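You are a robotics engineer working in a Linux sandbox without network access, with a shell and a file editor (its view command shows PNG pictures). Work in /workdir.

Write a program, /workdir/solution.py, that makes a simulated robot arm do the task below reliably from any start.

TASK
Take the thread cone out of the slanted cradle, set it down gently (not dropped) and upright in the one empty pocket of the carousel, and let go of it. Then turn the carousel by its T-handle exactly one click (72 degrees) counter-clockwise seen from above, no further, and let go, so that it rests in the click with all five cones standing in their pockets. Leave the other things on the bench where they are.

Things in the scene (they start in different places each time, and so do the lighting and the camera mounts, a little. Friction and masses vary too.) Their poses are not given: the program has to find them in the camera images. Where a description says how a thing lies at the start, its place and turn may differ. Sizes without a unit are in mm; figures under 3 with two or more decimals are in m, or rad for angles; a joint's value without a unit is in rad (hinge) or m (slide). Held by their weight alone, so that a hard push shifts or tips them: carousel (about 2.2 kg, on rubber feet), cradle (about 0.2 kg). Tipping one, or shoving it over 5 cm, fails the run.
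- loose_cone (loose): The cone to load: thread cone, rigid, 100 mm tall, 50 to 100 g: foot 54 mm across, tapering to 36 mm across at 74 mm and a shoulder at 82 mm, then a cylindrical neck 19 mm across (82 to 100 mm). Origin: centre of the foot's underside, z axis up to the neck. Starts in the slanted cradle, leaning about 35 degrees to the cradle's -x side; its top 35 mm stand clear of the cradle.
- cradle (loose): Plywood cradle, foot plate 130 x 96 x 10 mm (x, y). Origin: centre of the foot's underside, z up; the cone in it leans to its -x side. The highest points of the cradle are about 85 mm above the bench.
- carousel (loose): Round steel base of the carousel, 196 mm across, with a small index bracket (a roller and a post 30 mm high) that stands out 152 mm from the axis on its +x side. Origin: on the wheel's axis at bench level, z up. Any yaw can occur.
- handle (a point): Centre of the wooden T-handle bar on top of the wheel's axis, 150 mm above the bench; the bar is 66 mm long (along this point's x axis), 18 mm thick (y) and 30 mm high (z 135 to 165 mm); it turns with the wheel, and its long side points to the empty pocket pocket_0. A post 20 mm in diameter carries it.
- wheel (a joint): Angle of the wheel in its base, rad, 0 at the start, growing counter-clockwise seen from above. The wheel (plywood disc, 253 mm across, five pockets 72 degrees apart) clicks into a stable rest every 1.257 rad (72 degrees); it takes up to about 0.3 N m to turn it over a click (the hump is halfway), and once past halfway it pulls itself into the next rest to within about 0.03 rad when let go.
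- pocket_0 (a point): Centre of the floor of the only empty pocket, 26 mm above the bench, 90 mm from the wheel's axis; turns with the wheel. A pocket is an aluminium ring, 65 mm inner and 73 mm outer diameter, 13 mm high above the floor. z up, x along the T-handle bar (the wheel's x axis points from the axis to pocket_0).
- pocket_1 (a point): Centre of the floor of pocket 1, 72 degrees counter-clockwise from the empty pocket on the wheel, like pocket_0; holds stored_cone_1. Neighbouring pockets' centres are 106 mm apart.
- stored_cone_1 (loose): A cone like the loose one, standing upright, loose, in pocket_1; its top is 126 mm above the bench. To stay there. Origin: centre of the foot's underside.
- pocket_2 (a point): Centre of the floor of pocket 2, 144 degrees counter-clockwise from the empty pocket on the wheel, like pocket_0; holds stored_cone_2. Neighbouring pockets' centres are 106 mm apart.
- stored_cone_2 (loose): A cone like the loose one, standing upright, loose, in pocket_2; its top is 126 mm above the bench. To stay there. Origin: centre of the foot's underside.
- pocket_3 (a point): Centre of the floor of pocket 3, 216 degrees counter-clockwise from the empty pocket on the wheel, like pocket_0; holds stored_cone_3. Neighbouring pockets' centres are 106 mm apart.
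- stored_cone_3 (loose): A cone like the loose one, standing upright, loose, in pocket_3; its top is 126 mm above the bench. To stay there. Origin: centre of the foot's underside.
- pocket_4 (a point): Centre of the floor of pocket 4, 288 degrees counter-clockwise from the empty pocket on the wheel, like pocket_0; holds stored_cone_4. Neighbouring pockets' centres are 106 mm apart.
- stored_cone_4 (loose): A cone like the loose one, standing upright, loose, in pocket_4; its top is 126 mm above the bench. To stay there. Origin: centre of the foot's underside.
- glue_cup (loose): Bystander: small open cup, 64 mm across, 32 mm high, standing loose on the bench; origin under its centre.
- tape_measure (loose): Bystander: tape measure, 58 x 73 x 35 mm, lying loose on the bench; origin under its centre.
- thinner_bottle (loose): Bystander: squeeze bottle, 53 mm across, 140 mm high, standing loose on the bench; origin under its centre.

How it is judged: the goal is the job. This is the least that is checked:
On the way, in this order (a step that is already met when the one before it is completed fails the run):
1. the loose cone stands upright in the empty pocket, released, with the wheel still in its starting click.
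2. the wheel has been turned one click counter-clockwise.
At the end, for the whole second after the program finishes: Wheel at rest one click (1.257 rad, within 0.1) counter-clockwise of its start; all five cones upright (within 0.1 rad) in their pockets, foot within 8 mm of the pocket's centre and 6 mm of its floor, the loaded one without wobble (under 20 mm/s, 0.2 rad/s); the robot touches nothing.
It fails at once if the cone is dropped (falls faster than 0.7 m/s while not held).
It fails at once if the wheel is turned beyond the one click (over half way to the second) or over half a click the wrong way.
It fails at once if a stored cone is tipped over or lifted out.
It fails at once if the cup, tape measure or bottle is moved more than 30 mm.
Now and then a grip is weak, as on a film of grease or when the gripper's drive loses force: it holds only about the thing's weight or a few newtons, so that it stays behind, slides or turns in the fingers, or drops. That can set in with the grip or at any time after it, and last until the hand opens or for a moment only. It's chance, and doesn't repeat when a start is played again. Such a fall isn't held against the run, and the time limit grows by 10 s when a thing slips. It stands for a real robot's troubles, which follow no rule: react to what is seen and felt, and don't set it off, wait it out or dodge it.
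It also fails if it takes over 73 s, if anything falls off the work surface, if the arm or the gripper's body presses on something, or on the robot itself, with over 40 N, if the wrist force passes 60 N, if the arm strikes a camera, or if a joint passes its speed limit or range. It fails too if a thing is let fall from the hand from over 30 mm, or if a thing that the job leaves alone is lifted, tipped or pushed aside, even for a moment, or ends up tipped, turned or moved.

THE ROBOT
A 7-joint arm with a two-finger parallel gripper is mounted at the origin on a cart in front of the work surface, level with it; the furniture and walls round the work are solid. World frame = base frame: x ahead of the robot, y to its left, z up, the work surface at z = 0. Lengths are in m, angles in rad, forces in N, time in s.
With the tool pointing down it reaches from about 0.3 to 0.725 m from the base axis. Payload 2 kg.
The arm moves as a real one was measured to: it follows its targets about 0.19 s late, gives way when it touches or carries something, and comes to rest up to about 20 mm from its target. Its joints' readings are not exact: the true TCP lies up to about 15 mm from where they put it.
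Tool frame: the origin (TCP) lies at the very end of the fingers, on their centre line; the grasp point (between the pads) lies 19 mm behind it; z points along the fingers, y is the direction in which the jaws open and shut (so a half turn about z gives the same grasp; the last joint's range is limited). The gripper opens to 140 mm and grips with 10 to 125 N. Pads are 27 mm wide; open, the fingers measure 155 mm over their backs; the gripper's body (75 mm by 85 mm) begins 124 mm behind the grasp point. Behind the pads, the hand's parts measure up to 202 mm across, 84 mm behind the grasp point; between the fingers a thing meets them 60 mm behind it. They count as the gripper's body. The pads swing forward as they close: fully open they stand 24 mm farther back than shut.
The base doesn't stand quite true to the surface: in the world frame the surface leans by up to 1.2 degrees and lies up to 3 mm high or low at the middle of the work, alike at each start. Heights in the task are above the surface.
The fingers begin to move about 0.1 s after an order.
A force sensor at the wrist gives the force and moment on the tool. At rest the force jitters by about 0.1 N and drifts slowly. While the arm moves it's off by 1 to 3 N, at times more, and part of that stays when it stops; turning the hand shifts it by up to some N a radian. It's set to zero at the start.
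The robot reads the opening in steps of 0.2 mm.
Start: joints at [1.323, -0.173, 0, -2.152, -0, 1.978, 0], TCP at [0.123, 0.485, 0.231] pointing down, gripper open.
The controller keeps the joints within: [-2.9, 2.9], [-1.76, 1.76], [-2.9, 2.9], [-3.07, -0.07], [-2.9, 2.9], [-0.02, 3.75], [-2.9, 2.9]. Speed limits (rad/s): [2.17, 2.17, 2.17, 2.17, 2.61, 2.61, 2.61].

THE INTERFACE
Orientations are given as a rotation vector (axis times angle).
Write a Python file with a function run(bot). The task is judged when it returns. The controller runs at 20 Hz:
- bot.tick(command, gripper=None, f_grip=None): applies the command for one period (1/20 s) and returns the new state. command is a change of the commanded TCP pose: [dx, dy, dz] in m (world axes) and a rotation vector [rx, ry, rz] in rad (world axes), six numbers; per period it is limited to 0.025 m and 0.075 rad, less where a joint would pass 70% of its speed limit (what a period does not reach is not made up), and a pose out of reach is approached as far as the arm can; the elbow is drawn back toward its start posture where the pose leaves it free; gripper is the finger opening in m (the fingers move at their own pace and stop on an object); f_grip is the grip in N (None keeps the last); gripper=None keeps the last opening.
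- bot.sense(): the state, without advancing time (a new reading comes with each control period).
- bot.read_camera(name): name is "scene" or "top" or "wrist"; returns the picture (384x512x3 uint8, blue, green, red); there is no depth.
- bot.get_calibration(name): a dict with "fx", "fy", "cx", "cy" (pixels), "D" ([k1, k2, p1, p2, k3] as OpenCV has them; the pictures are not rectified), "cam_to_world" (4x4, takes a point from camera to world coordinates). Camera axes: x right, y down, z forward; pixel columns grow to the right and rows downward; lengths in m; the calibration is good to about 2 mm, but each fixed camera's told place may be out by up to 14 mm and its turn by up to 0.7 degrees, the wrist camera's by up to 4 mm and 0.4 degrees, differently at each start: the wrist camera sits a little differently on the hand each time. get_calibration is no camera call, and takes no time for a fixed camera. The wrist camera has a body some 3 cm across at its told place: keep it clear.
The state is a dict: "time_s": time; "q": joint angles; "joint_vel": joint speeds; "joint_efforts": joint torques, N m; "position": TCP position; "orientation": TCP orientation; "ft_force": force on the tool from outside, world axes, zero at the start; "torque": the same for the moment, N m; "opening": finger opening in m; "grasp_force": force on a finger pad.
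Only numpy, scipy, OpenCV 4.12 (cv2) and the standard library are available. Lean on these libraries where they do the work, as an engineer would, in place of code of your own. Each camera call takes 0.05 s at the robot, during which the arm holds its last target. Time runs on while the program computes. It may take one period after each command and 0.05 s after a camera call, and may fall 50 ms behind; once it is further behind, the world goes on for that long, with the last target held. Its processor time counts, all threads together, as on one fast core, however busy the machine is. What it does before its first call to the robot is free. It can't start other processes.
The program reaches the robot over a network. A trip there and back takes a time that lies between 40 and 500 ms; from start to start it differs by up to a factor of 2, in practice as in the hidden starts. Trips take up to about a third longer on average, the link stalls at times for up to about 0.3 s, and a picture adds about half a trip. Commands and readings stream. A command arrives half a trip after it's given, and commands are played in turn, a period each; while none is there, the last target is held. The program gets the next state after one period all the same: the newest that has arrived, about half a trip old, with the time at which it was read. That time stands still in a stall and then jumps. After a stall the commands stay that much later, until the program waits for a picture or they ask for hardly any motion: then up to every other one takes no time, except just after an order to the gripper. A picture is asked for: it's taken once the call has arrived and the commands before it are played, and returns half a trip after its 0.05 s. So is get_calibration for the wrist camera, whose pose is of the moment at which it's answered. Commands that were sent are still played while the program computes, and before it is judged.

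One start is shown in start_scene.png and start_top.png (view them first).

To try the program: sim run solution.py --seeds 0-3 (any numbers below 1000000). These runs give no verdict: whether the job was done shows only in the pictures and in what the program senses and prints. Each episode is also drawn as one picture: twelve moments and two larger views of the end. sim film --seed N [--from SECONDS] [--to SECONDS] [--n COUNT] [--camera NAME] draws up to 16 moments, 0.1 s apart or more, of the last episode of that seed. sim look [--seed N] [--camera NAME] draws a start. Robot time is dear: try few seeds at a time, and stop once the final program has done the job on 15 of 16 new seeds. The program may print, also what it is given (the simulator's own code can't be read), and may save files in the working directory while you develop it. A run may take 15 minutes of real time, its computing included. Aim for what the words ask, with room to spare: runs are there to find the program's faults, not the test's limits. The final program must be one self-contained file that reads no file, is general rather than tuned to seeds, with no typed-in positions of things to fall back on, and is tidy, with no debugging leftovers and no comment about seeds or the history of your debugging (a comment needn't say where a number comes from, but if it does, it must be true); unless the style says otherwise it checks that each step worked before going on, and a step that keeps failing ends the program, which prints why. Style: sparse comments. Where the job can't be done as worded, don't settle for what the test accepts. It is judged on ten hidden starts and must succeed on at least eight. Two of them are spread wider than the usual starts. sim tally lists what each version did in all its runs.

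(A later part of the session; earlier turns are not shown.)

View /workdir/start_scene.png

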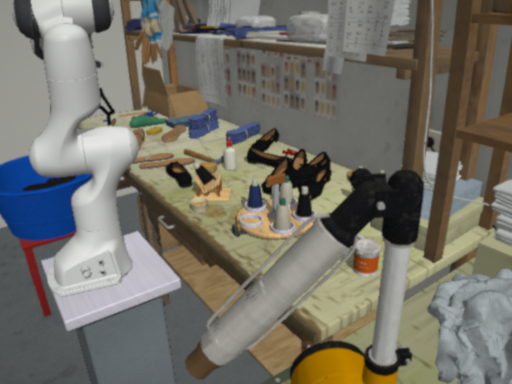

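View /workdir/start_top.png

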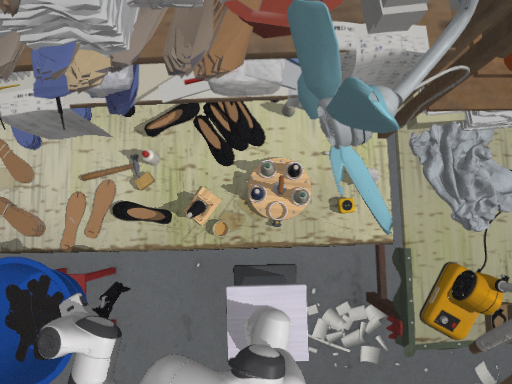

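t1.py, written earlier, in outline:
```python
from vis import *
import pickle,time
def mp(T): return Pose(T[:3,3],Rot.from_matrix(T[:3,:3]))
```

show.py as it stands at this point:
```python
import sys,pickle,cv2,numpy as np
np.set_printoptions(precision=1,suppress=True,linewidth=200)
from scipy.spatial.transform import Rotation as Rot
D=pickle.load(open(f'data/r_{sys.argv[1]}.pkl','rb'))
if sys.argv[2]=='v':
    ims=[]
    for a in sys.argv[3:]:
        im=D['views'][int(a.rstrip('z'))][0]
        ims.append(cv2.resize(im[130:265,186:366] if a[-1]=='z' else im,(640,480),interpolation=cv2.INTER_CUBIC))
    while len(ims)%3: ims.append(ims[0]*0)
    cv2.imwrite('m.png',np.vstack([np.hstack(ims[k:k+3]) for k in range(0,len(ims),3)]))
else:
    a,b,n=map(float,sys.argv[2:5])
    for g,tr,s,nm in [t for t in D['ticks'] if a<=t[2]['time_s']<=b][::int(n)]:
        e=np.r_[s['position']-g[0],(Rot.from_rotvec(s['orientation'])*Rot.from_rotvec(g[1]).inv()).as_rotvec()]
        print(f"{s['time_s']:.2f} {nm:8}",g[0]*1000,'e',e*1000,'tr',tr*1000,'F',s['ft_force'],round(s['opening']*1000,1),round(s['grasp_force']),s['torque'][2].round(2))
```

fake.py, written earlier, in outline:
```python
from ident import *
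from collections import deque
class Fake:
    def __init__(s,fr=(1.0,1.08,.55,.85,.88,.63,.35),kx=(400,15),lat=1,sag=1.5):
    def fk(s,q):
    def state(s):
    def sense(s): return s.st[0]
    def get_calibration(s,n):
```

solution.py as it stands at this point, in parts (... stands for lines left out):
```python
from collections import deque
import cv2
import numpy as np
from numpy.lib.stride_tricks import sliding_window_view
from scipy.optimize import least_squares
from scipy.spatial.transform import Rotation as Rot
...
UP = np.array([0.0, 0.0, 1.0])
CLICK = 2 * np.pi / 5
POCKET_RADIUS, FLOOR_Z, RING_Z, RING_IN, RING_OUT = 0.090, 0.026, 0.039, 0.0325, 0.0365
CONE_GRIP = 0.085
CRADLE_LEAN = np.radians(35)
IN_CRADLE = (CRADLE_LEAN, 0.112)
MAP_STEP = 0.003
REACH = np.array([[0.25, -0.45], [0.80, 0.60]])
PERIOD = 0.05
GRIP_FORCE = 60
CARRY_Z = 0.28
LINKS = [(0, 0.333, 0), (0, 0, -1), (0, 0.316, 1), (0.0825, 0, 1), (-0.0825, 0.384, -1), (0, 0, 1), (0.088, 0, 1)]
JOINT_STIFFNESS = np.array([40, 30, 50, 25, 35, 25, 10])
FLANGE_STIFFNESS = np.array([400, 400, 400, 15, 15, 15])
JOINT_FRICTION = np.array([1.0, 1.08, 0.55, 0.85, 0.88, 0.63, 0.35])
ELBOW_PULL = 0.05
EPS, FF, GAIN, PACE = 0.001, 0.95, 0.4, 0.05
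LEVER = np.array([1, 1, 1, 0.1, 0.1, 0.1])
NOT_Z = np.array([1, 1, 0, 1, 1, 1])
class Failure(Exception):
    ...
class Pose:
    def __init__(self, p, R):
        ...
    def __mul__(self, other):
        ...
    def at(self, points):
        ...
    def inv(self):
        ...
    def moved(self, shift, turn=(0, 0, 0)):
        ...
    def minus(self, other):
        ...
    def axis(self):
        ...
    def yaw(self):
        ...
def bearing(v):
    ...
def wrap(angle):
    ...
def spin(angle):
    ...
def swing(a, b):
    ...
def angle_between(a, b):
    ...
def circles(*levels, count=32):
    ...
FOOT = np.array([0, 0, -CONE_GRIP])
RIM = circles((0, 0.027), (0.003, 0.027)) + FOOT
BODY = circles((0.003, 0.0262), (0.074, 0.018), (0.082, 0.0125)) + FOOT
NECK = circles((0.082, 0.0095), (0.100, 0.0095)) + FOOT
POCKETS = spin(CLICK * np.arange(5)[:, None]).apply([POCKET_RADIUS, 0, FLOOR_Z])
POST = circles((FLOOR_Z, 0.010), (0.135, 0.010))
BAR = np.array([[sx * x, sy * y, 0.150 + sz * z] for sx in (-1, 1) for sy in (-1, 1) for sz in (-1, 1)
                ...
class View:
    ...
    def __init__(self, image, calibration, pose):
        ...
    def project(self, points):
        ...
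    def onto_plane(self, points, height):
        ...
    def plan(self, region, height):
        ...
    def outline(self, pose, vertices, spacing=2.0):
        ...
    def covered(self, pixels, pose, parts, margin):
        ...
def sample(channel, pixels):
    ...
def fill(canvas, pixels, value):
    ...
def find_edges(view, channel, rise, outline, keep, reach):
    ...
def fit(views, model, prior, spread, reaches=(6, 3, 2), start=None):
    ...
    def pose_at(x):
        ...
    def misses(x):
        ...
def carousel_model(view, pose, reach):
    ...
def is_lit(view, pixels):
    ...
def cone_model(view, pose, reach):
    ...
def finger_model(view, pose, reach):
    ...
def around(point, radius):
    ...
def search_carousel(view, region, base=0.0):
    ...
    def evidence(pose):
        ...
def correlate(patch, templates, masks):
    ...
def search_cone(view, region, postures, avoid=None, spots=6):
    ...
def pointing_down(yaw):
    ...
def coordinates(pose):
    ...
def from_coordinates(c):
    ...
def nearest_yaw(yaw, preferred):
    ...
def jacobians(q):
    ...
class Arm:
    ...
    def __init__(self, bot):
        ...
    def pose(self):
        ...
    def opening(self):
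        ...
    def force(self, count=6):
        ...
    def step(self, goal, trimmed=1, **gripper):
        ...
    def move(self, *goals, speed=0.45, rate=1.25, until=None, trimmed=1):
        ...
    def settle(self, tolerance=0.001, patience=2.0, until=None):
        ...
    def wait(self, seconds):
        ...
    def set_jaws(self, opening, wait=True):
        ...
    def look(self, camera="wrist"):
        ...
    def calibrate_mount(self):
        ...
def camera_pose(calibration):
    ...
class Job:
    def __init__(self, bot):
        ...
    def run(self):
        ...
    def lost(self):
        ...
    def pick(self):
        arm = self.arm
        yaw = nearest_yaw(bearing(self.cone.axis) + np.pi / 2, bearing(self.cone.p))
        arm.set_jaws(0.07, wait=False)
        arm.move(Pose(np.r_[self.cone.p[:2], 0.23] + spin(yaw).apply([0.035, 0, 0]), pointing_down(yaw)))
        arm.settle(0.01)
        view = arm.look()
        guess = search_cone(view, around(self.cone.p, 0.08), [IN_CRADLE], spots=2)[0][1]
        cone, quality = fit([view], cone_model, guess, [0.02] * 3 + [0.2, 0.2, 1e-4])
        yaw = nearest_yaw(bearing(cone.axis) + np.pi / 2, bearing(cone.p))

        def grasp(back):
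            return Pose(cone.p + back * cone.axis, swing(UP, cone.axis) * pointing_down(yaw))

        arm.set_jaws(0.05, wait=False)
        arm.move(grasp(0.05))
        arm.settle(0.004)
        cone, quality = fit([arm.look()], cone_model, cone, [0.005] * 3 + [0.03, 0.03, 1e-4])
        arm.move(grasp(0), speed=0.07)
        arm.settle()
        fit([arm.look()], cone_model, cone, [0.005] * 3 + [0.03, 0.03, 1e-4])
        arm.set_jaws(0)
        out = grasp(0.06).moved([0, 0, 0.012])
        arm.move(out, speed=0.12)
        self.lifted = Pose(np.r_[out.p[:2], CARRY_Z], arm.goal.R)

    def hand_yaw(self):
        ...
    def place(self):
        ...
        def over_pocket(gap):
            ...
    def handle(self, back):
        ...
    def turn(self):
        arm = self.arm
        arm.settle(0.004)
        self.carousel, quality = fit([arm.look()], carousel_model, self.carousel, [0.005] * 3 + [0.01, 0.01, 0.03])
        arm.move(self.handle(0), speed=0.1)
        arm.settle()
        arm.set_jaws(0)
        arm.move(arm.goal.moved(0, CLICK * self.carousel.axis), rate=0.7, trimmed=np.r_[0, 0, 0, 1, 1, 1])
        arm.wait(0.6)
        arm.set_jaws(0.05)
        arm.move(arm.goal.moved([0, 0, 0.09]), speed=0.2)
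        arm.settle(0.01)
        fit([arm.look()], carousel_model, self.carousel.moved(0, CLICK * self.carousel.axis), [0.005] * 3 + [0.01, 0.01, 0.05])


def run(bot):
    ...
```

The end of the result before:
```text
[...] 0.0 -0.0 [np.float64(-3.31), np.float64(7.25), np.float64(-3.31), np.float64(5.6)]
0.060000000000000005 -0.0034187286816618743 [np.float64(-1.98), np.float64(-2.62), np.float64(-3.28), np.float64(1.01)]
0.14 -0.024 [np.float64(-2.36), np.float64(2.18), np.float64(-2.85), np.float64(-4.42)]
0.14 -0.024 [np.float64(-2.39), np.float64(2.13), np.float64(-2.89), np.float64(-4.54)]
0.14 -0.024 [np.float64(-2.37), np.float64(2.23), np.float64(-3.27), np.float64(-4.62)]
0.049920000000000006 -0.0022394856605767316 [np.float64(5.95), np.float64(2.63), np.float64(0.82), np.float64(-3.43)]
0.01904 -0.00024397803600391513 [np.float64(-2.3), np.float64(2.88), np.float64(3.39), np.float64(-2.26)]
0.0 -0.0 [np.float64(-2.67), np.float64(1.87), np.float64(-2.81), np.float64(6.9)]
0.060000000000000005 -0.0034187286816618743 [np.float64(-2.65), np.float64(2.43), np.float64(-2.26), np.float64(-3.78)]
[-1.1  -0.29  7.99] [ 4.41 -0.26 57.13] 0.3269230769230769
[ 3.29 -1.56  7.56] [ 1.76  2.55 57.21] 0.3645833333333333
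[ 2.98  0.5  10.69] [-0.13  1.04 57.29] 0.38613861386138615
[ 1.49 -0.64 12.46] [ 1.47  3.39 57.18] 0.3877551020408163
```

```bash
cd /workdir; cat > t4.py <<'E'
from solution import *
import solution as S,pickle
from t1 import draw
np.set_printoptions(precision=2,suppress=True,linewidth=200)
P=lambda a:Pose(a[0],Rot.from_rotvec(a[1]))
o=[]
for k in (385380,375434):
    D=pickle.load(open(f'data/r_{k}.pkl','rb'))
    for idx,nm,pr,po,q in D['fits']:
        im,cal,pose,st=D['views'][idx];v=View(im,cal,P(pose));car=P(po)
        if nm=='carousel_model' and idx==8:
            o.append(draw(im,v,cone_model,car*Pose(POCKETS[0]-FOOT,spin(0)),7,45))
        if nm=='cone_model' and idx in(4,6): o.append(draw(im,v,cone_model,car,7,45,v.project(car.at(FOOT/2)[None])[0].astype(int)))
cv2.imwrite('m.png',np.vstack([np.hstack(o[:3]),np.hstack(o[3:])]))
E
python3 t4.py
```

View /workdir/m.png

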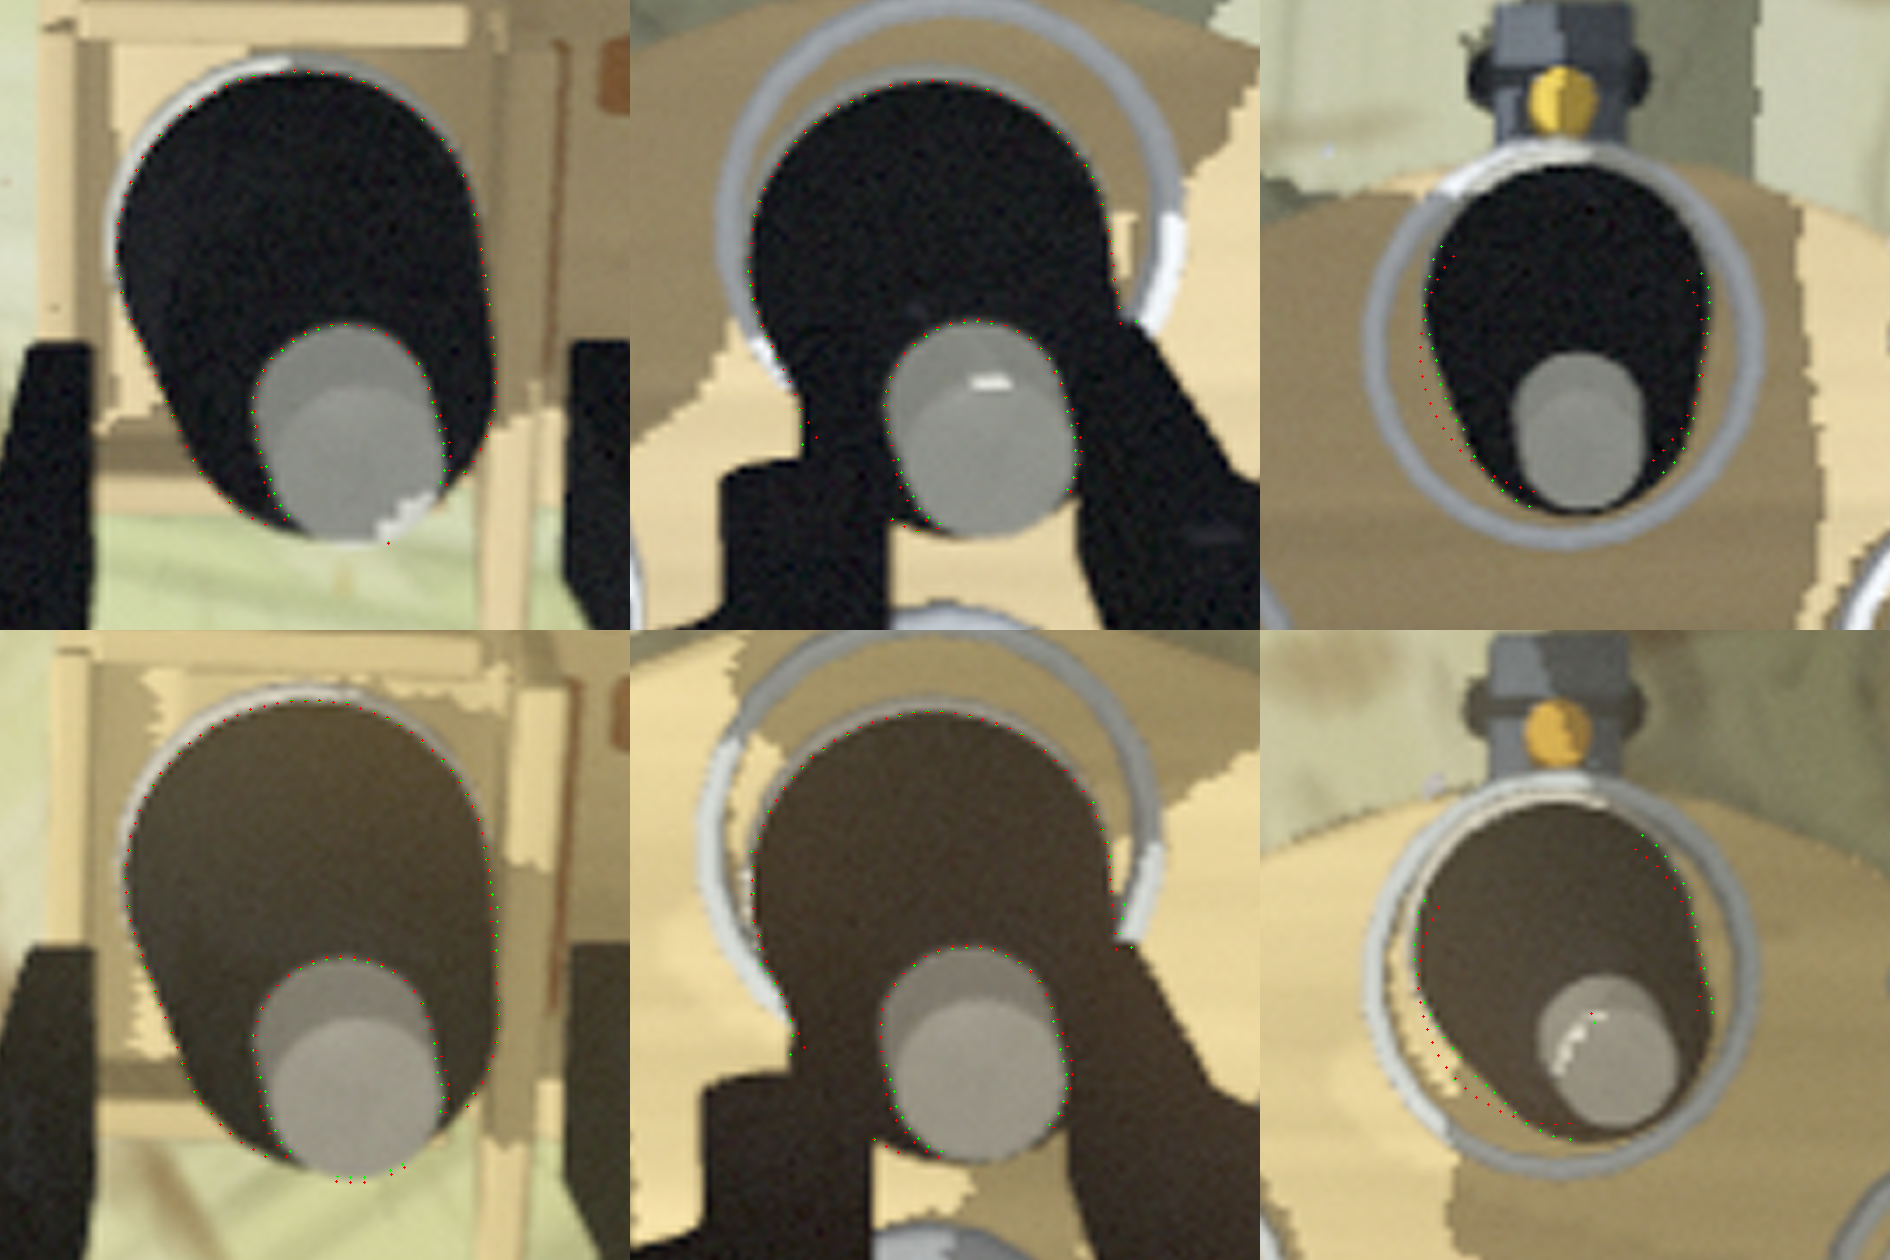

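```bash
cd /workdir; python3 - <<'E'
s=open('dbg.py').read()
s=s.replace('''        arm.move(grasp(0), speed=0.07)
        arm.settle()
        fit([arm.look()], cone_model, cone, [0.005] * 3 + [0.03, 0.03, 1e-4])
        arm.set_jaws(0)
''','''        for back in (.009,.006,.003,0,.005):
            arm.set_jaws(.04,wait=False)
            arm.move(grasp(back), speed=0.07)
            arm.settle()
            fit([arm.look()], cone_model, cone, [0.005] * 3 + [0.03, 0.03, 1e-4])
            arm.set_jaws(0);print(back,arm.state['grasp_force'])
            fit([arm.look()], cone_model, cone, [0.005] * 3 + [0.03, 0.03, 1e-4])
''')
s=s.replace("        arm.move(self.handle(0), speed=0.1)\n","        return\n")
open('probe.py','w').write(s)
E
sim run probe.py --seeds 1; python3 show.py 375434 t 2>/dev/null; python3 show.py 375434 4 9 3;python3 show.py 375434 24 36 3
```

```text
seed 1: ran (32.82 s, 0.33 s of it while the program computed)
  peaks (forces smoothed over 0.04 s; joint_speed as a share of its limit): {'wrist_N': 24.54, 'joint_speed': 0.34}
  printed:
      0.0 v0 finger_m q=1.00 p=[124.6 482.3 229. ] d=[2.7 0.7 2.3] dax=0.0 lean=179.4 yaw=1.327 rel=[ 1.3  2.5 -2.3] [-0.  0.]
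      3.5 v2 cone_mod q=1.00 p=[506.7 332.9 123.1] d=[-1.8 -1.6 11.1] dax=3.1 lean=33.7 yaw=2.357 
      5.6 v3 cone_mod q=0.99 p=[507.2 336.6 123.1] d=[0.5 3.7 0. ] dax=2.0 lean=35.3 yaw=2.355 
      7.6 v4 cone_mod q=0.97 p=[506.1 337.5 123.1] d=[-1.1  0.9  0. ] dax=0.3 lean=35.6 yaw=2.355 rel=[ 0.1 -1.9  8.6] [-0.1 -0.3]
      8.0 jaws 0.000 -> 0.0144 F [-0.5  0.   0.1] -> [-0.8  0.2  0.2] err [ 0.2 -0.4  0.7 -1.   1.  -1.4] q [ 0.99  0.22 -0.12 -2.05 -0.73  2.16  0.45]
    0.009 58.54359805583954
      8.2 v5 cone_mod q=0.63 p=[507.3 336.8 124. ] d=[0.1 0.1 0.9] dax=0.5 lean=34.9 yaw=2.356 rel=[ 0.1 -0.4  8.8] [0.1 0.4]
      9.1 v6 cone_mod q=0.96 p=[506.2 337.2 123. ] d=[-1.   0.6 -0.1] dax=0.3 lean=35.6 yaw=2.355 rel=[-0.1 -1.1  5.9] [ 0.1 -0.3]
      9.5 jaws 0.000 -> 0.0146 F [-0.5 -0.   0. ] -> [-1.4  0.9  1.7] err [-0.2  0.   0.5  2.1 -0.2  0.7] q [ 0.99  0.23 -0.13 -2.06 -0.73  2.17  0.46]
    0.006 58.53019595146179
      9.7 v7 cone_mod q=0.63 p=[506.2 337.  124.3] d=[-1.   0.3  1.2] dax=0.1 lean=35.3 yaw=2.355 rel=[-0.3 -0.2  5. ] [ 0.2 -0. ]
     10.6 v8 cone_mod q=0.91 p=[506.5 336.9 123. ] d=[-0.7  0.3 -0.1] dax=0.2 lean=35.6 yaw=2.355 rel=[ 0.4 -0.5  2.6] [-0.1 -0.3]
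     11.1 jaws 0.000 -> 0.0149 F [-0.3  0.   0.4] -> [-0.6  0.3  0.6] err [-0.4 -0.4 -0.1 -0.6  0.9 -0.6] q [ 0.99  0.23 -0.13 -2.06 -0.73  2.17  0.46]
    0.003 58.53953272104263
     11.2 v9 cone_mod q=0.66 p=[506.6 337.  124. ] d=[-0.6  0.3  0.9] dax=0.1 lean=35.4 yaw=2.355 rel=[ 0.  -0.4  2. ] [-0.  -0.1]
     12.1 v10 cone_mod q=0.92 p=[506.5 336.9 123.4] d=[-0.7  0.3  0.3] dax=0.3 lean=35.6 yaw=2.355 rel=[-0.5 -0.4 -0.5] [-0.1 -0.3]
     12.7 jaws 0.000 -> -0.0000 F [-0.4  0.1  0.1] -> [ 0.2 -0.8  7.4] err [ 0.1  0.3  0.2  0.   0.3 -0.4] q [ 0.99  0.23 -0.14 -2.05 -0.75  2.16  0.46]
    0 2.7411816269159317
     12.8 v11 cone_mod q=0.72 p=[505.  341.7 124.3] d=[-2.2  5.1  1.3] dax=2.8 lean=38.0 yaw=2.350 rel=[ -0.7 -16.7   1.3] [-0.5 -1.5]
     15.7 v12 cone_mod q=0.21 p=[506.8 337.  121.1] d=[-0.4  0.4 -2. ] dax=1.2 lean=36.2 yaw=2.354 rel=[ -5.3 -12.   21.4] [-0.3 -0.5]
     16.1 jaws 0.000 -> -0.0000 F [-1.  -0.2 22.9] -> [ 2.1 -0.9 15.8] err [ 2.6  3.9 18.4  2.3 -9.4  6.5] q [ 1.01  0.22 -0.14 -2.05 -0.73  2.15  0.45]
    0.005 6.1694929003715515
     16.3 v13 cone_mod q=0.42 p=[504.1 337.7 126. ] d=[-3.1  1.   3. ] dax=0.6 lean=35.7 yaw=2.354 rel=[ 2.6 -8.1  5.1] [-0.8  0.2]
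     22.1 v14 carousel q=0.93 p=[537.  -35.3   7. ] d=[-0.   1.7  7. ] dax=1.3 lean=1.3 yaw=2.813 
     22.1 v14 cone_mod q=0.08 p=[435.7  26.5 273.6] d=[-0.8  1.7 -0.1] dax=0.6 lean=0.7 yaw=-0.347 rel=[-1.4 -1.3  0.1] [ 0.2 -0.6]
     24.8 v15 carousel q=0.93 p=[535.7 -32.5   5.3] d=[-1.3  2.8 -1.6] dax=0.4 lean=1.5 yaw=2.818 
     24.8 v15 cone_mod q=0.09 p=[447.3  -6.3 144. ] d=[-1.1 -0.3 -0.5] dax=1.8 lean=0.8 yaw=-0.328 rel=[-2.3 -0.7  0.5] [ 1.7 -1.6]
     29.0 jaws 0.045 -> 0.0450 F [-0.6  0.3  0.1] -> [-0.6  0.2  0.3] err [-0.1 -0.1 -0.3 -0.1  0.7 -0.1] q [ 0.03 -0.23 -0.06 -2.58  0.01  2.41  0.29]
     31.4 v17 carousel q=0.91 p=[535.5 -35.9   6.5] d=[-0.2 -3.4  1.2] dax=0.3 lean=1.7 yaw=2.818 
    key 375434 delay 5
seed 1 drawn, picture: /workdir/pics/film_7_1.png
1 run
4.00 move     [503.3 370.  204.8] e [ 13.7   9.7  19.8 107.4 127.  -27.9] tr [ 0.4  1.4  4.1  6.6 -0.4 -0.1] F [ 0.1 -0.1  0.1] 49.9 0 0.0
4.16 move     [497.8 364.1 192.5] e [ 16.8  11.9  23.1 123.2 145.9 -34.2] tr [0.1 1.4 4.1 7.3 0.1 0. ] F [ 0.7 -0.1  0.9] 49.9 0 0.01
4.31 move     [492.6 358.4 180.7] e [ 15.8  13.8  23.5 124.5 147.5 -35.3] tr [-0.1  1.3  4.2  8.2  0.7  0.1] F [ 1.  -0.1  0.1] 49.9 0 0.02
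4.46 move     [488.3 353.9 171.2] e [ 11.9  13.8  20.6 109.5 128.9 -30.6] tr [-0.3  1.2  4.2  9.   1.   0.3] F [-0.5  0.4  0.4] 49.9 0 0.02
4.61 move     [485.8 351.2 165.6] e [  6.4  11.3  14.2  77.9  91.8 -21.3] tr [-0.4  1.1  4.2  9.8  1.3  0.4] F [0.  0.2 0.4] 49.9 0 0.02
4.76 settle   [485.4 350.7 164.6] e [ 0.4  7.   5.2 32.6 41.  -9.2] tr [-0.3  0.8  4.3 10.7  1.6  0.5] F [-0.5 -0.1 -0.4] 49.9 0 0.01
4.92 settle   [485.4 350.7 164.6] e [-3.3  4.1 -1.2  7.9 11.  -1.2] tr [ 0.1  0.3  4.5 11.3  1.4  0.6] F [-1.4  0.6 -0.8] 49.9 0 0.01
5.07 settle   [485.4 350.7 164.6] e [-2.5  2.3 -2.1  6.   6.1  1.1] tr [ 0.8 -0.4  4.9  9.9 -0.5  0.7] F [-0.6 -0.1 -0. ] 49.9 0 0.03
5.21 settle   [485.4 350.7 164.6] e [-1.7  1.6  0.1  8.1  3.4  1. ] tr [ 1.3 -0.9  5.3  8.3 -1.8  0.4] F [-0.3  0.2  0.2] 49.9 0 0.03
5.36 settle   [485.4 350.7 164.6] e [-1.   1.4  1.9  9.3  1.   1.3] tr [ 1.7 -1.3  5.1  6.2 -2.4  0.2] F [-0.4  0.1  0.3] 49.9 0 0.04
5.70 move     [485.6 350.6 164.3] e [-0.6  0.6  2.3  6.4  0.1  1.7] tr [ 1.8 -1.4  4.8  4.9 -2.5 -0.1] F [-0.4  0.2 -0. ] 49.9 0 0.03
5.86 move     [487.8 349.2 159.9] e [-2.9  1.8  6.4  5.7  4.8  0.9] tr [ 1.9 -1.5  4.3  3.5 -2.5 -0.5] F [-0.4  0.2  0.1] 40.2 0 0.03
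6.00 move     [491.8 346.8 152.2] e [-6.1  4.  13.5  4.6 11.1  0.2] tr [ 2.  -1.6  3.9  2.3 -2.4 -0.9] F [-1.1 -0.1  0.7] 40.0 0 0.04
6.15 move     [496.4 343.9 143.3] e [-8.3  5.2 18.1  3.6 14.4 -0.1] tr [ 1.9 -1.6  3.9  1.6 -2.  -1.4] F [-0.4  0.5  0.4] 40.0 0 0.03
6.31 move     [500.5 341.4 135.5] e [-7.9  4.5 17.1  1.7 14.1 -0.6] tr [ 1.8 -1.5  3.8  1.4 -1.6 -1.7] F [-0.4  0.2  0.1] 40.0 0 0.03
6.46 move     [502.8 340.  130.9] e [-5.7  2.7 12.   0.1 10.9 -0.7] tr [ 1.8 -1.4  3.7  1.3 -1.4 -1.9] F [-0.4  0.2 -0.3] 40.0 0 0.03
6.60 settle   [503.1 339.8 130.4] e [-2.5  0.4  4.5 -1.   5.6 -0.2] tr [ 1.7 -1.3  3.8  1.3 -1.3 -2.1] F [-0.3  0.2 -0.5] 40.0 0 0.03
6.75 settle   [503.1 339.8 130.4] e [-0.9 -1.3 -0.2 -2.8  3.3 -0.9] tr [ 1.8 -1.1  3.8  1.5 -1.6 -2.2] F [-0.2 -0.  -0. ] 40.0 0 0.01
6.89 settle   [503.1 339.8 130.4] e [-0.9 -1.6 -0.7 -3.5  3.4 -1.4] tr [ 2.  -0.8  3.9  2.3 -2.4 -1.9] F [-0.5 -0.1  0.2] 40.0 0 0.02
7.05 settle   [503.1 339.8 130.4] e [-0.9 -1.6 -0.7 -3.5  3.4 -1.5] tr [ 2.2 -0.4  4.1  3.1 -3.2 -1.5] F [-0.2  0.1  0.1] 40.0 0 0.03
7.20 settle   [503.1 339.8 130.4] e [-0.8 -1.5 -0.6 -3.2  3.1 -1.6] tr [ 2.4  0.   4.3  4.  -4.  -1.2] F [-0.6  0.1  0.1] 40.0 0 0.03
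7.35 settle   [503.1 339.8 130.4] e [-0.3 -0.8  0.2 -1.9  2.1 -1.5] tr [ 2.6  0.3  4.4  4.6 -4.7 -0.8] F [-0.7 -0.1  0.3] 40.0 0 0.04
7.70 set_jaws [503.1 339.8 130.4] e [ 0.2 -0.4  0.8 -1.   0.9 -1.4] tr [ 2.6  0.4  4.3  4.8 -4.8 -0.7] F [-0.4  0.   0.2] 40.0 0 0.03
7.84 set_jaws [503.1 339.8 130.4] e [ 0.2 -0.4  0.8 -1.   0.9 -1.5] tr [ 2.6  0.4  4.3  4.8 -4.8 -0.7] F [-0.5  0.2  0.2] 30.1 0 0.03
8.00 set_jaws [503.1 339.8 130.4] e [ 0.3 -0.2  0.9 -0.7  0.6 -1.5] tr [ 2.6  0.4  4.3  4.8 -4.8 -0.7] F [-0.8  0.3  0.2] 14.4 59 0.01
8.34 move     [503.4 339.6 129.9] e [ 0.1 -0.   1.4 -0.7  0.6 -1.5] tr [ 2.6  0.4  4.3  4.8 -4.9 -0.5] F [-0.5  0.1  0.1] 14.4 59 0.02
8.49 move     [504.5 338.8 128. ] e [-1.   0.8  3.4 -0.7  0.5 -1.6] tr [ 2.5  0.5  4.   5.  -5.  -0.2] F [-0.3  0.2  0.3] 28.3 0 0.02
8.64 settle   [504.5 338.8 128. ] e [ 0.1  1.9  2.9  3.4 -1.3  0.8] tr [ 2.3  0.5  3.8  5.  -5.   0.1] F [-0.6  0.4  0.5] 40.0 0 0.06
8.78 settle   [504.5 338.8 128. ] e [ 0.3  0.9  1.3  3.4 -1.1  1.1] tr [ 2.   0.3  3.7  4.1 -4.7 -0.2] F [-0.3  0.  -0.1] 40.0 0 0.02
8.93 settle   [504.5 338.8 128. ] e [-0.2  0.1  0.5  2.1 -0.3  0.7] tr [ 2.   0.2  3.6  3.5 -4.5 -0.4] F [-0.7  0.1  0.1] 40.0 0 0.03
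24.04 settle   [449.6  -7.5 144.1] e [ 0.1 -0.1 -0.8  2.7 -2.1 -0.1] tr [  3.5  -2.1   4.7   7.3 -10.6   2.2] F [-0.6  0.5 -0.1] 0.0 0 -0.01
24.19 settle   [449.6  -7.5 144.1] e [-0.  -0.1  1.6  2.5 -4.6 -0.2] tr [ 3.4 -2.   4.6  6.6 -9.9  2.2] F [-0.8  0.1  0.4] 0.0 0 0.0
24.34 settle   [449.6  -7.5 144.1] e [-0.1 -0.1  2.3  1.7 -5.  -0.1] tr [ 3.5 -2.   4.2  6.1 -8.7  2.2] F [-0.7  0.   0.1] 0.0 0 -0.0
24.48 settle   [449.6  -7.5 144.1] e [-0.3 -0.1  2.1  0.6 -4.3 -0.1] tr [ 3.5 -2.   3.6  5.8 -7.5  2.3] F [-0.6  0.3 -0. ] 0.0 0 0.0
24.91 move     [449.6  -7.5 143.6] e [-0.3 -0.3  0.5 -1.5  2.2 -0.2] tr [ 3.6 -2.   3.2  5.7 -6.7  2.3] F [-0.6  0.1 -0.1] 0.0 0 -0.0
25.05 move     [449.3  -6.5 138.6] e [ 0.1 -1.2  5.5 -8.3 19.5 -2.4] tr [ 3.7 -1.9  3.2  5.9 -6.8  2.3] F [-0.7  0.2  0. ] 0.0 0 -0.01
25.21 move     [449.   -5.7 134. ] e [ 1.7 -0.9  8.8 -9.5 26.9 -3.2] tr [ 3.7 -1.9  3.2  5.8 -6.8  2.3] F [-0.5  0.2  0.7] 0.0 0 -0.01
25.35 settle   [449.   -5.7 133.8] e [ 2.1  0.2  4.5 -2.4 13.3 -1.2] tr [ 3.4 -2.1  3.2  5.3 -6.2  2.1] F [-0.7  0.1 -0. ] 0.0 0 -0.0
25.49 settle   [449.   -5.7 133.8] e [-0.5  0.3  0.1  1.2  8.5  0.1] tr [ 3.2 -2.3  3.3  4.6 -6.3  2. ] F [-0.8 -0.1 -0.7] 0.0 0 -0.0
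25.65 settle   [449.   -5.7 133.8] e [-2.5  0.  -0.2  1.1  9.   0.2] tr [ 3.5 -2.3  3.4  4.3 -8.4  2. ] F [-0.6  0.2 -0.1] 0.0 0 -0.0
25.80 settle   [449.   -5.7 133.8] e [-1.5  0.2  0.8  1.   3.1  0.2] tr [  4.1  -2.3   3.3   4.  -10.2   2. ] F [-0.8  0.2 -0. ] 0.0 0 -0.0
25.96 settle   [449.   -5.7 133.8] e [-0.5  0.3  0.7  0.6 -1.4  0.2] tr [  4.4  -2.4   3.1   3.8 -10.6   1.9] F [-0.7  0.2 -0. ] 0.0 0 0.0
26.08 move     [449.   -5.7 133.5] e [-0.3  0.2  0.8  0.2 -2.9  0.2] tr [  4.5  -2.5   3.1   3.7 -10.1   1.9] F [-0.5  0.2 -0. ] 0.0 0 0.0
26.25 move     [449.   -5.7 132.2] e [-0.  -0.   2.1 -0.6 -3.5  0.1] tr [ 4.5 -2.5  3.1  3.7 -9.3  1.8] F [-0.5  0.1 -0.1] 0.0 0 0.0
26.40 move     [449.1  -5.6 129.9] e [ 0.  -0.1  3.3 -0.9 -2.7 -0.1] tr [ 4.5 -2.5  3.1  3.9 -8.5  1.8] F [-0.6  0.2 -0.1] 0.0 0 0.0
26.55 move     [449.2  -5.6 126.9] e [ 0.2 -0.1  4.9 -0.8 -1.9 -0. ] tr [ 4.4 -2.4  3.1  4.1 -7.9  1.9] F [-0.9 -0.1  0. ] 0.0 0 -0.0
26.70 move     [449.2  -5.6 123.5] e [ 0.3 -0.1  6.1 -0.5 -1.2  0. ] tr [ 4.4 -2.4  3.1  4.3 -7.6  1.9] F [-1.   0.1  0.1] 0.0 0 -0.0
26.80 move     [449.3  -5.6 119.8] e [ 0.3 -0.1  7.9 -0.4 -0.8  0.1] tr [ 4.3 -2.4  3.1  4.3 -7.4  1.9] F [-1.1 -0.1  0.4] 0.0 0 -0.0
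27.00 move     [449.4  -5.6 116.1] e [ 0.2 -0.   7.  -0.1 -0.2  0.1] tr [ 4.2 -2.4  3.1  4.4 -7.3  1.8] F [-0.6  0.1  0.3] 0.0 0 -0.0
27.15 move     [449.5  -5.6 112.5] e [-0.  -0.1  7.8 -0.2  0.8  0.1] tr [ 4.2 -2.4  3.1  4.4 -7.4  1.8] F [-0.7 -0.1  0.2] 0.0 0 -0.0
27.31 move     [449.6  -5.6 109.4] e [ 0.1  0.   8.3  0.1 -0.   0.1] tr [ 4.1 -2.4  3.1  4.4 -7.5  1.8] F [-0.7 -0.   0.2] 0.0 0 -0.0
27.45 move     [449.7  -5.6 107. ] e [ 0.   0.   7.5  0.1 -0.1  0.2] tr [ 4.1 -2.4  3.1  4.4 -7.5  1.8] F [-0.6  0.4 -0.4] 0.0 0 -0.0
27.61 move     [449.7  -5.6 105.3] e [-0.1  0.1  5.4  0.2  0.1  0.2] tr [ 4.  -2.4  3.1  4.3 -7.5  1.7] F [-0.5  0.4  0.3] 0.0 0 0.0
27.75 move     [449.7  -5.6 104.8] e [-0.1  0.   3.2  0.1  0.4  0.1] tr [ 4.  -2.4  3.1  4.3 -7.5  1.7] F [-0.9  0.3  0.1] 0.0 0 0.0
27.90 wait     [449.7  -5.6 104.8] e [-0.1  0.   1.   0.   0.6  0.1] tr [ 4.  -2.4  3.1  4.3 -7.5  1.7] F [-0.7  0.1 -0.1] 0.0 0 -0.01
28.05 wait     [449.7  -5.6 104.8] e [-0.1 -0.  -0.1 -0.   0.8 -0. ] tr [ 4.  -2.4  3.1  4.3 -7.5  1.7] F [-0.5  0.3 -0. ] 0.0 0 -0.0
28.20 wait     [449.7  -5.6 104.8] e [-0.1 -0.1 -0.4 -0.1  0.8 -0.1] tr [ 4.  -2.4  3.1  4.3 -7.5  1.7] F [-0.7  0.3  0.2] 0.0 0 -0.0
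28.64 set_jaws [449.7  -5.6 104.8] e [-0.1 -0.1 -0.3 -0.1  0.7 -0.1] tr [ 4.  -2.4  3.1  4.3 -7.5  1.7] F [-0.4  0.   0. ] 0.0 0 0.0
28.78 set_jaws [449.7  -5.6 104.8] e [-0.1 -0.1 -0.3 -0.1  0.6 -0.1] tr [ 4.  -2.4  3.1  4.3 -7.5  1.7] F [-0.5  0.2 -0.1] 14.1 0 -0.0
28.94 set_jaws [449.7  -5.6 104.8] e [-0.1 -0.1 -0.3 -0.1  0.6 -0.1] tr [ 4.  -2.4  3.1  4.3 -7.5  1.7] F [-0.5  0.1  0.2] 45.0 0 0.0
29.08 move     [449.7  -5.6 106. ] e [-0.1 -0.1 -1.5 -0.   0.6 -0.1] tr [ 4.  -2.4  3.1  4.3 -7.5  1.7] F [-0.5  0.1  0.2] 45.0 0 -0.0
29.23 move     [449.7  -5.6 119.8] e [ -0.1  -0.1 -15.3  -0.1   0.6  -0.1] tr [ 4.  -2.4  3.2  4.3 -7.7  1.7] F [-0.6  0.   0.1] 45.0 0 -0.0
29.38 move     [449.7  -5.6 140. ] e [ -0.6  -0.2 -32.7  -0.5   2.8  -0. ] tr [ 4.1 -2.4  3.2  4.4 -7.8  1.8] F [-1.   0.5 -0.9] 45.0 0 0.0
29.54 move     [449.7  -5.6 165.3] e [  0.1  -0.3 -43.9  -1.5   5.2   0.9] tr [ 4.1 -2.4  3.1  4.4 -8.1  1.8] F [-0.7  0.2 -1.3] 45.0 0 0.0
29.68 move     [449.7  -5.6 187. ] e [  1.2  -0.2 -47.   -1.2   3.7   1.6] tr [ 4.1 -2.4  3.1  4.4 -8.2  1.7] F [ 0.   0.3 -0.9] 45.0 0 0.0
29.83 move     [455.7  -7.6 205.5] e [ -4.2   2.  -39.3   1.2  -1.8   2.7] tr [ 4.1 -2.4  3.1  4.5 -8.2  1.7] F [-0.6  0.2  0.3] 45.0 0 0.0
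29.98 move     [474.3 -14.  211.6] e [-22.6   8.4 -21.8   5.9 -13.7   3.7] tr [ 4.  -2.4  3.1  4.5 -8.2  1.6] F [-0.9  0.5  0.1] 45.0 0 0.0
30.14 move     [498.1 -22.2 213.2] e [-39.3  13.9  -5.1   8.1 -27.1   2.9] tr [ 3.9 -2.4  3.   4.4 -8.1  1.5] F [-1.3  0.5  0.7] 45.0 0 0.01
30.27 move     [519.3 -29.4 214.5] e [-47.3  15.6   1.7   8.  -36.7   1.5] tr [ 3.9 -2.4  3.   4.5 -7.8  1.4] F [-1.3  0.2  0.7] 45.0 0 -0.0
30.43 move     [530.  -33.1 215.2] e [-36.3  11.1   3.    4.3 -31.8   0.4] tr [ 4.  -2.4  2.9  4.5 -7.5  1.4] F [ 0.1 -0.1  0.5] 45.0 0 0.0
30.58 settle   [530.3 -33.2 215.3] e [-15.6   4.1   1.3   0.5 -18.4  -0.6] tr [ 4.  -2.3  2.8  4.6 -7.1  1.4] F [ 0.6 -0.2  0.8] 45.0 0 -0.0
30.73 settle   [530.3 -33.2 215.3] e [-2.4  0.6 -2.  -1.1 -6.8 -1. ] tr [ 3.9 -2.2  2.7  4.9 -6.2  1.5] F [-0.3  0.1 -0.1] 45.0 0 -0.01
30.88 settle   [530.3 -33.2 215.3] e [ 1.5  0.2 -3.6 -1.4 -0.3 -0.9] tr [ 3.8 -2.2  3.3  5.2 -5.3  1.7] F [-0.4  0.2  0.2] 45.0 0 -0.0
31.03 settle   [530.3 -33.2 215.3] e [ 1.8  0.2 -2.5 -1.4  1.4 -0.6] tr [ 3.4 -2.3  4.1  5.5 -5.5  1.9] F [-0.7  0.2 -0.2] 45.0 0 -0.0
31.18 settle   [530.3 -33.2 215.3] e [ 2.   0.3 -1.3 -1.   1.9 -0.4] tr [ 3.  -2.3  4.6  5.8 -5.9  2.1] F [-0.5  0.4  0. ] 45.0 0 -0.0
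```

```bash
cd /workdir; cat > reach.py <<'E'
import solution as S,numpy as np
from fake import *
from multiprocessing import Pool
def span(pose):
    d=pose.p-.351*pose.axis-[0,0,.333];a=d@pose.axis;return np.hypot(np.sqrt(d@d-a*a)-.088,a)
def trial(arg):
    x,y,az,lean=arg;f=Fake(sag=4);a=S.Arm(f);az=np.radians(az);lean=np.radians(lean)
    p=np.r_[x,y,.115];ax=np.r_[np.sin(lean)*np.cos(az),np.sin(lean)*np.sin(az),np.cos(lean)];yw=S.nearest_yaw(az-np.pi/2,S.bearing(p))
    a.move(S.Pose(np.r_[p[:2]*min(1,.66/np.hypot(x,y)),.23],S.pointing_down(yw)));a.settle(.01)
    g=S.Pose(p,S.swing(S.UP,ax)*S.pointing_down(yw));a.move(g.moved(.05*ax));a.settle(.004)
    a.move(g,speed=.07);t=f.t;a.settle();t=f.t-t;e=np.linalg.norm(a.pose.minus(g)[:3])*1000;q=f.q.copy()
    a.move(g.moved(.06*ax),g.moved(.06*ax+[0,0,.11]),S.Pose([.55,-.1,.28],S.pointing_down(-2)))
    Q=np.array(f.qs);v=(np.abs(np.diff(Q,axis=0))*20/[2.17,2.17,2.17,2.17,2.61,2.61,2.61]).max(0)
    return f"{arg} span {span(g):.3f} {span(g.moved(.06*ax+[0,0,.11])):.3f} t {t:.1f} e {e:.1f} q {q.round(2)} q4min {Q[:,3].min():.2f} max {Q[:,3].max():.2f} q5 {abs(Q[:,4]).max():.2f} q6 {Q[:,5].max():.2f} v {v.max():.2f}@{v.argmax()+1}"
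with Pool(4) as P:
    for r in P.map(trial,[(x,y,az,35) for x,y in((.35,.17),(.40,.22),(.5,.17),(.4,.38),(.55,.33),(.61,.39)) for az in (90,110,140,170,200)]):print(r)
E
OMP_NUM_THREADS=1 python3 reach.py
```

```text
(0.35, 0.17, 90, 35) span 0.442 0.525 t 0.6 e 0.8 q [ 0.77  0.04  0.03 -2.27 -0.43  1.83  1.01] q4min -2.50 max -1.80 q5 0.45 q6 2.00 v 0.34@2
(0.35, 0.17, 110, 35) span 0.383 0.464 t 0.4 e 0.9 q [ 0.82 -0.1   0.05 -2.47 -0.56  1.97  0.84] q4min -2.50 max -1.80 q5 0.59 q6 2.00 v 0.34@6
(0.35, 0.17, 140, 35) span 0.279 0.358 t 0.9 e 0.8 q [ 0.8  -0.38  0.09 -2.78 -0.77  2.24  0.54] q4min -2.78 max -1.80 q5 0.79 q6 2.26 v 0.37@7
(0.35, 0.17, 170, 35) span 0.176 0.256 t 1.1 e 0.8 q [ 0.55 -0.71  0.16 -3.1  -0.83  2.66 -0.  ] q4min -3.13 max -1.79 q5 0.86 q6 2.68 v 0.46@2
(0.35, 0.17, 200, 35) span 0.119 0.198 t 1.4 e 0.7 q [ 0.4  -0.87 -0.03 -3.32 -0.42  3.05 -1.14] q4min -3.38 max -1.80 q5 0.46 q6 3.09 v 0.71@2
(0.4, 0.22, 90, 35) span 0.511 0.588 t 0.4 e 0.7 q [ 0.81  0.23 -0.01 -2.02 -0.42  1.77  0.98] q4min -2.36 max -1.70 q5 0.43 q6 2.00 v 0.35@6
(0.4, 0.22, 110, 35) span 0.452 0.524 t 0.5 e 0.8 q [ 0.84  0.09  0.02 -2.23 -0.57  1.93  0.82] q4min -2.36 max -1.80 q5 0.59 q6 2.00 v 0.32@6
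(0.4, 0.22, 140, 35) span 0.347 0.413 t 0.6 e 0.8 q [ 0.8  -0.16  0.07 -2.56 -0.8   2.23  0.55] q4min -2.56 max -1.80 q5 0.82 q6 2.25 v 0.41@7
(0.4, 0.22, 170, 35) span 0.245 0.303 t 0.6 e 0.2 q [ 0.54 -0.4   0.15 -2.85 -1.    2.67  0.16] q4min -2.92 max -1.80 q5 1.03 q6 2.69 v 0.46@2
(0.4, 0.22, 200, 35) span 0.187 0.236 t 1.0 e 0.9 q [ 0.23 -0.49  0.23 -3.09 -0.5   3.23 -0.95] q4min -3.17 max -1.80 q5 0.54 q6 3.25 v 0.51@4
(0.5, 0.17, 90, 35) span 0.549 0.616 t 0.4 e 0.8 q [ 0.64  0.35 -0.02 -1.86 -0.49  1.79  0.83] q4min -2.32 max -1.55 q5 0.51 q6 2.00 v 0.39@4
(0.5, 0.17, 110, 35) span 0.482 0.544 t 0.5 e 1.0 q [ 0.67  0.19 -0.01 -2.11 -0.64  2.    0.67] q4min -2.32 max -1.80 q5 0.66 q6 2.02 v 0.35@6
(0.5, 0.17, 140, 35) span 0.375 0.425 t 1.5 e 0.9 q [ 0.59 -0.05  0.02 -2.46 -0.9   2.36  0.41] q4min -2.47 max -1.80 q5 0.92 q6 2.38 v 0.44@7
(0.5, 0.17, 170, 35) span 0.287 0.324 t 1.3 e 0.4 q [ 0.3  -0.21  0.08 -2.7  -1.18  2.83  0.07] q4min -2.81 max -1.80 q5 1.20 q6 2.85 v 0.46@7
(0.5, 0.17, 200, 35) span 0.255 0.283 t 1.1 e 0.8 q [ 0.39 -0.23 -0.1  -2.9  -0.11  3.29  1.61] q4min -2.99 max -1.80 q5 0.13 q6 3.31 v 0.54@4
(0.4, 0.38, 90, 35) span 0.637 0.709 t 1.1 e 0.8 q [ 0.99  0.61 -0.03 -1.43 -0.32  1.52  1.03] q4min -2.18 max -0.88 q5 0.36 q6 2.00 v 0.54@4
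(0.4, 0.38, 110, 35) span 0.585 0.652 t 0.8 e 0.9 q [ 1.05  0.45 -0.02 -1.7  -0.46  1.72  0.85] q4min -2.18 max -1.35 q5 0.48 q6 2.00 v 0.36@4
(0.4, 0.38, 140, 35) span 0.485 0.542 t 0.5 e 1.0 q [ 1.08  0.2  -0.   -2.1  -0.68  2.05  0.61] q4min -2.29 max -1.80 q5 0.70 q6 2.07 v 0.35@7
(0.4, 0.38, 170, 35) span 0.379 0.423 t 0.7 e 0.8 q [ 0.97 -0.02  0.03 -2.44 -0.95  2.43  0.34] q4min -2.49 max -1.80 q5 0.97 q6 2.45 v 0.47@7
(0.4, 0.38, 200, 35) span 0.300 0.329 t 1.8 e 0.7 q [ 0.67 -0.15  0.08 -2.64 -1.23  2.91 -0.01] q4min -2.78 max -1.80 q5 1.25 q6 2.94 v 0.49@4
(0.55, 0.33, 90, 35) span 0.691 0.755 t 1.3 e 0.9 q [ 0.81  0.86 -0.06 -1.02 -0.39  1.44  0.8 ] q4min -2.18 max 7.25 q5 4.40 q6 2.33 v 59.61@4
(0.55, 0.33, 110, 35) span 0.629 0.686 t 1.0 e 0.8 q [ 0.85  0.61 -0.05 -1.46 -0.52  1.75  0.64] q4min -2.18 max -1.09 q5 0.54 q6 2.00 v 0.41@4
(0.55, 0.33, 140, 35) span 0.523 0.566 t 1.0 e 0.8 q [ 0.85  0.32 -0.05 -1.95 -0.74  2.17  0.39] q4min -2.18 max -1.57 q5 0.77 q6 2.19 v 0.37@7
(0.55, 0.33, 170, 35) span 0.426 0.452 t 0.4 e 0.7 q [ 0.72  0.13 -0.04 -2.27 -0.99  2.61  0.11] q4min -2.34 max -1.57 q5 1.02 q6 2.63 v 0.52@7
(0.55, 0.33, 200, 35) span 0.373 0.384 t 1.9 e 0.8 q [ 0.45  0.08 -0.   -2.43 -1.09  3.07 -0.4 ] q4min -2.58 max -1.57 q5 1.11 q6 3.10 v 0.60@4
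(0.61, 0.39, 90, 35) span 0.776 0.835 t 2.3 e 938.2 q [-351.18  -93.22  -97.52  247.38 1781.47 -265.28 1479.49] q4min -164.64 max 338.15 q5 1831.65 q6 95.11 v 11660.70@7
(0.61, 0.39, 110, 35) span 0.713 0.765 t 2.3 e 888.3 q [ 419.44   13.53  307.28 -193.73 -601.08  -94.31 -337.23] q4min -458.69 max 109.64 q5 859.60 q6 3.68 v 4596.26@5
(0.61, 0.39, 140, 35) span 0.607 0.644 t 0.8 e 0.8 q [ 0.86  0.57 -0.06 -1.57 -0.67  2.08  0.29] q4min -2.17 max -1.37 q5 0.69 q6 2.10 v 0.35@4
(0.61, 0.39, 170, 35) span 0.510 0.529 t 0.3 e 0.5 q [ 0.79  0.34 -0.09 -1.98 -0.86  2.56 -0.02] q4min -2.17 max -1.48 q5 0.88 q6 2.57 v 0.46@5
(0.61, 0.39, 200, 35) span 0.456 0.460 t 0.4 e 0.8 q [ 0.65  0.27 -0.12 -2.19 -0.74  3.02 -0.66] q4min -2.31 max -1.48 q5 0.78 q6 3.04 v 0.54@6
```

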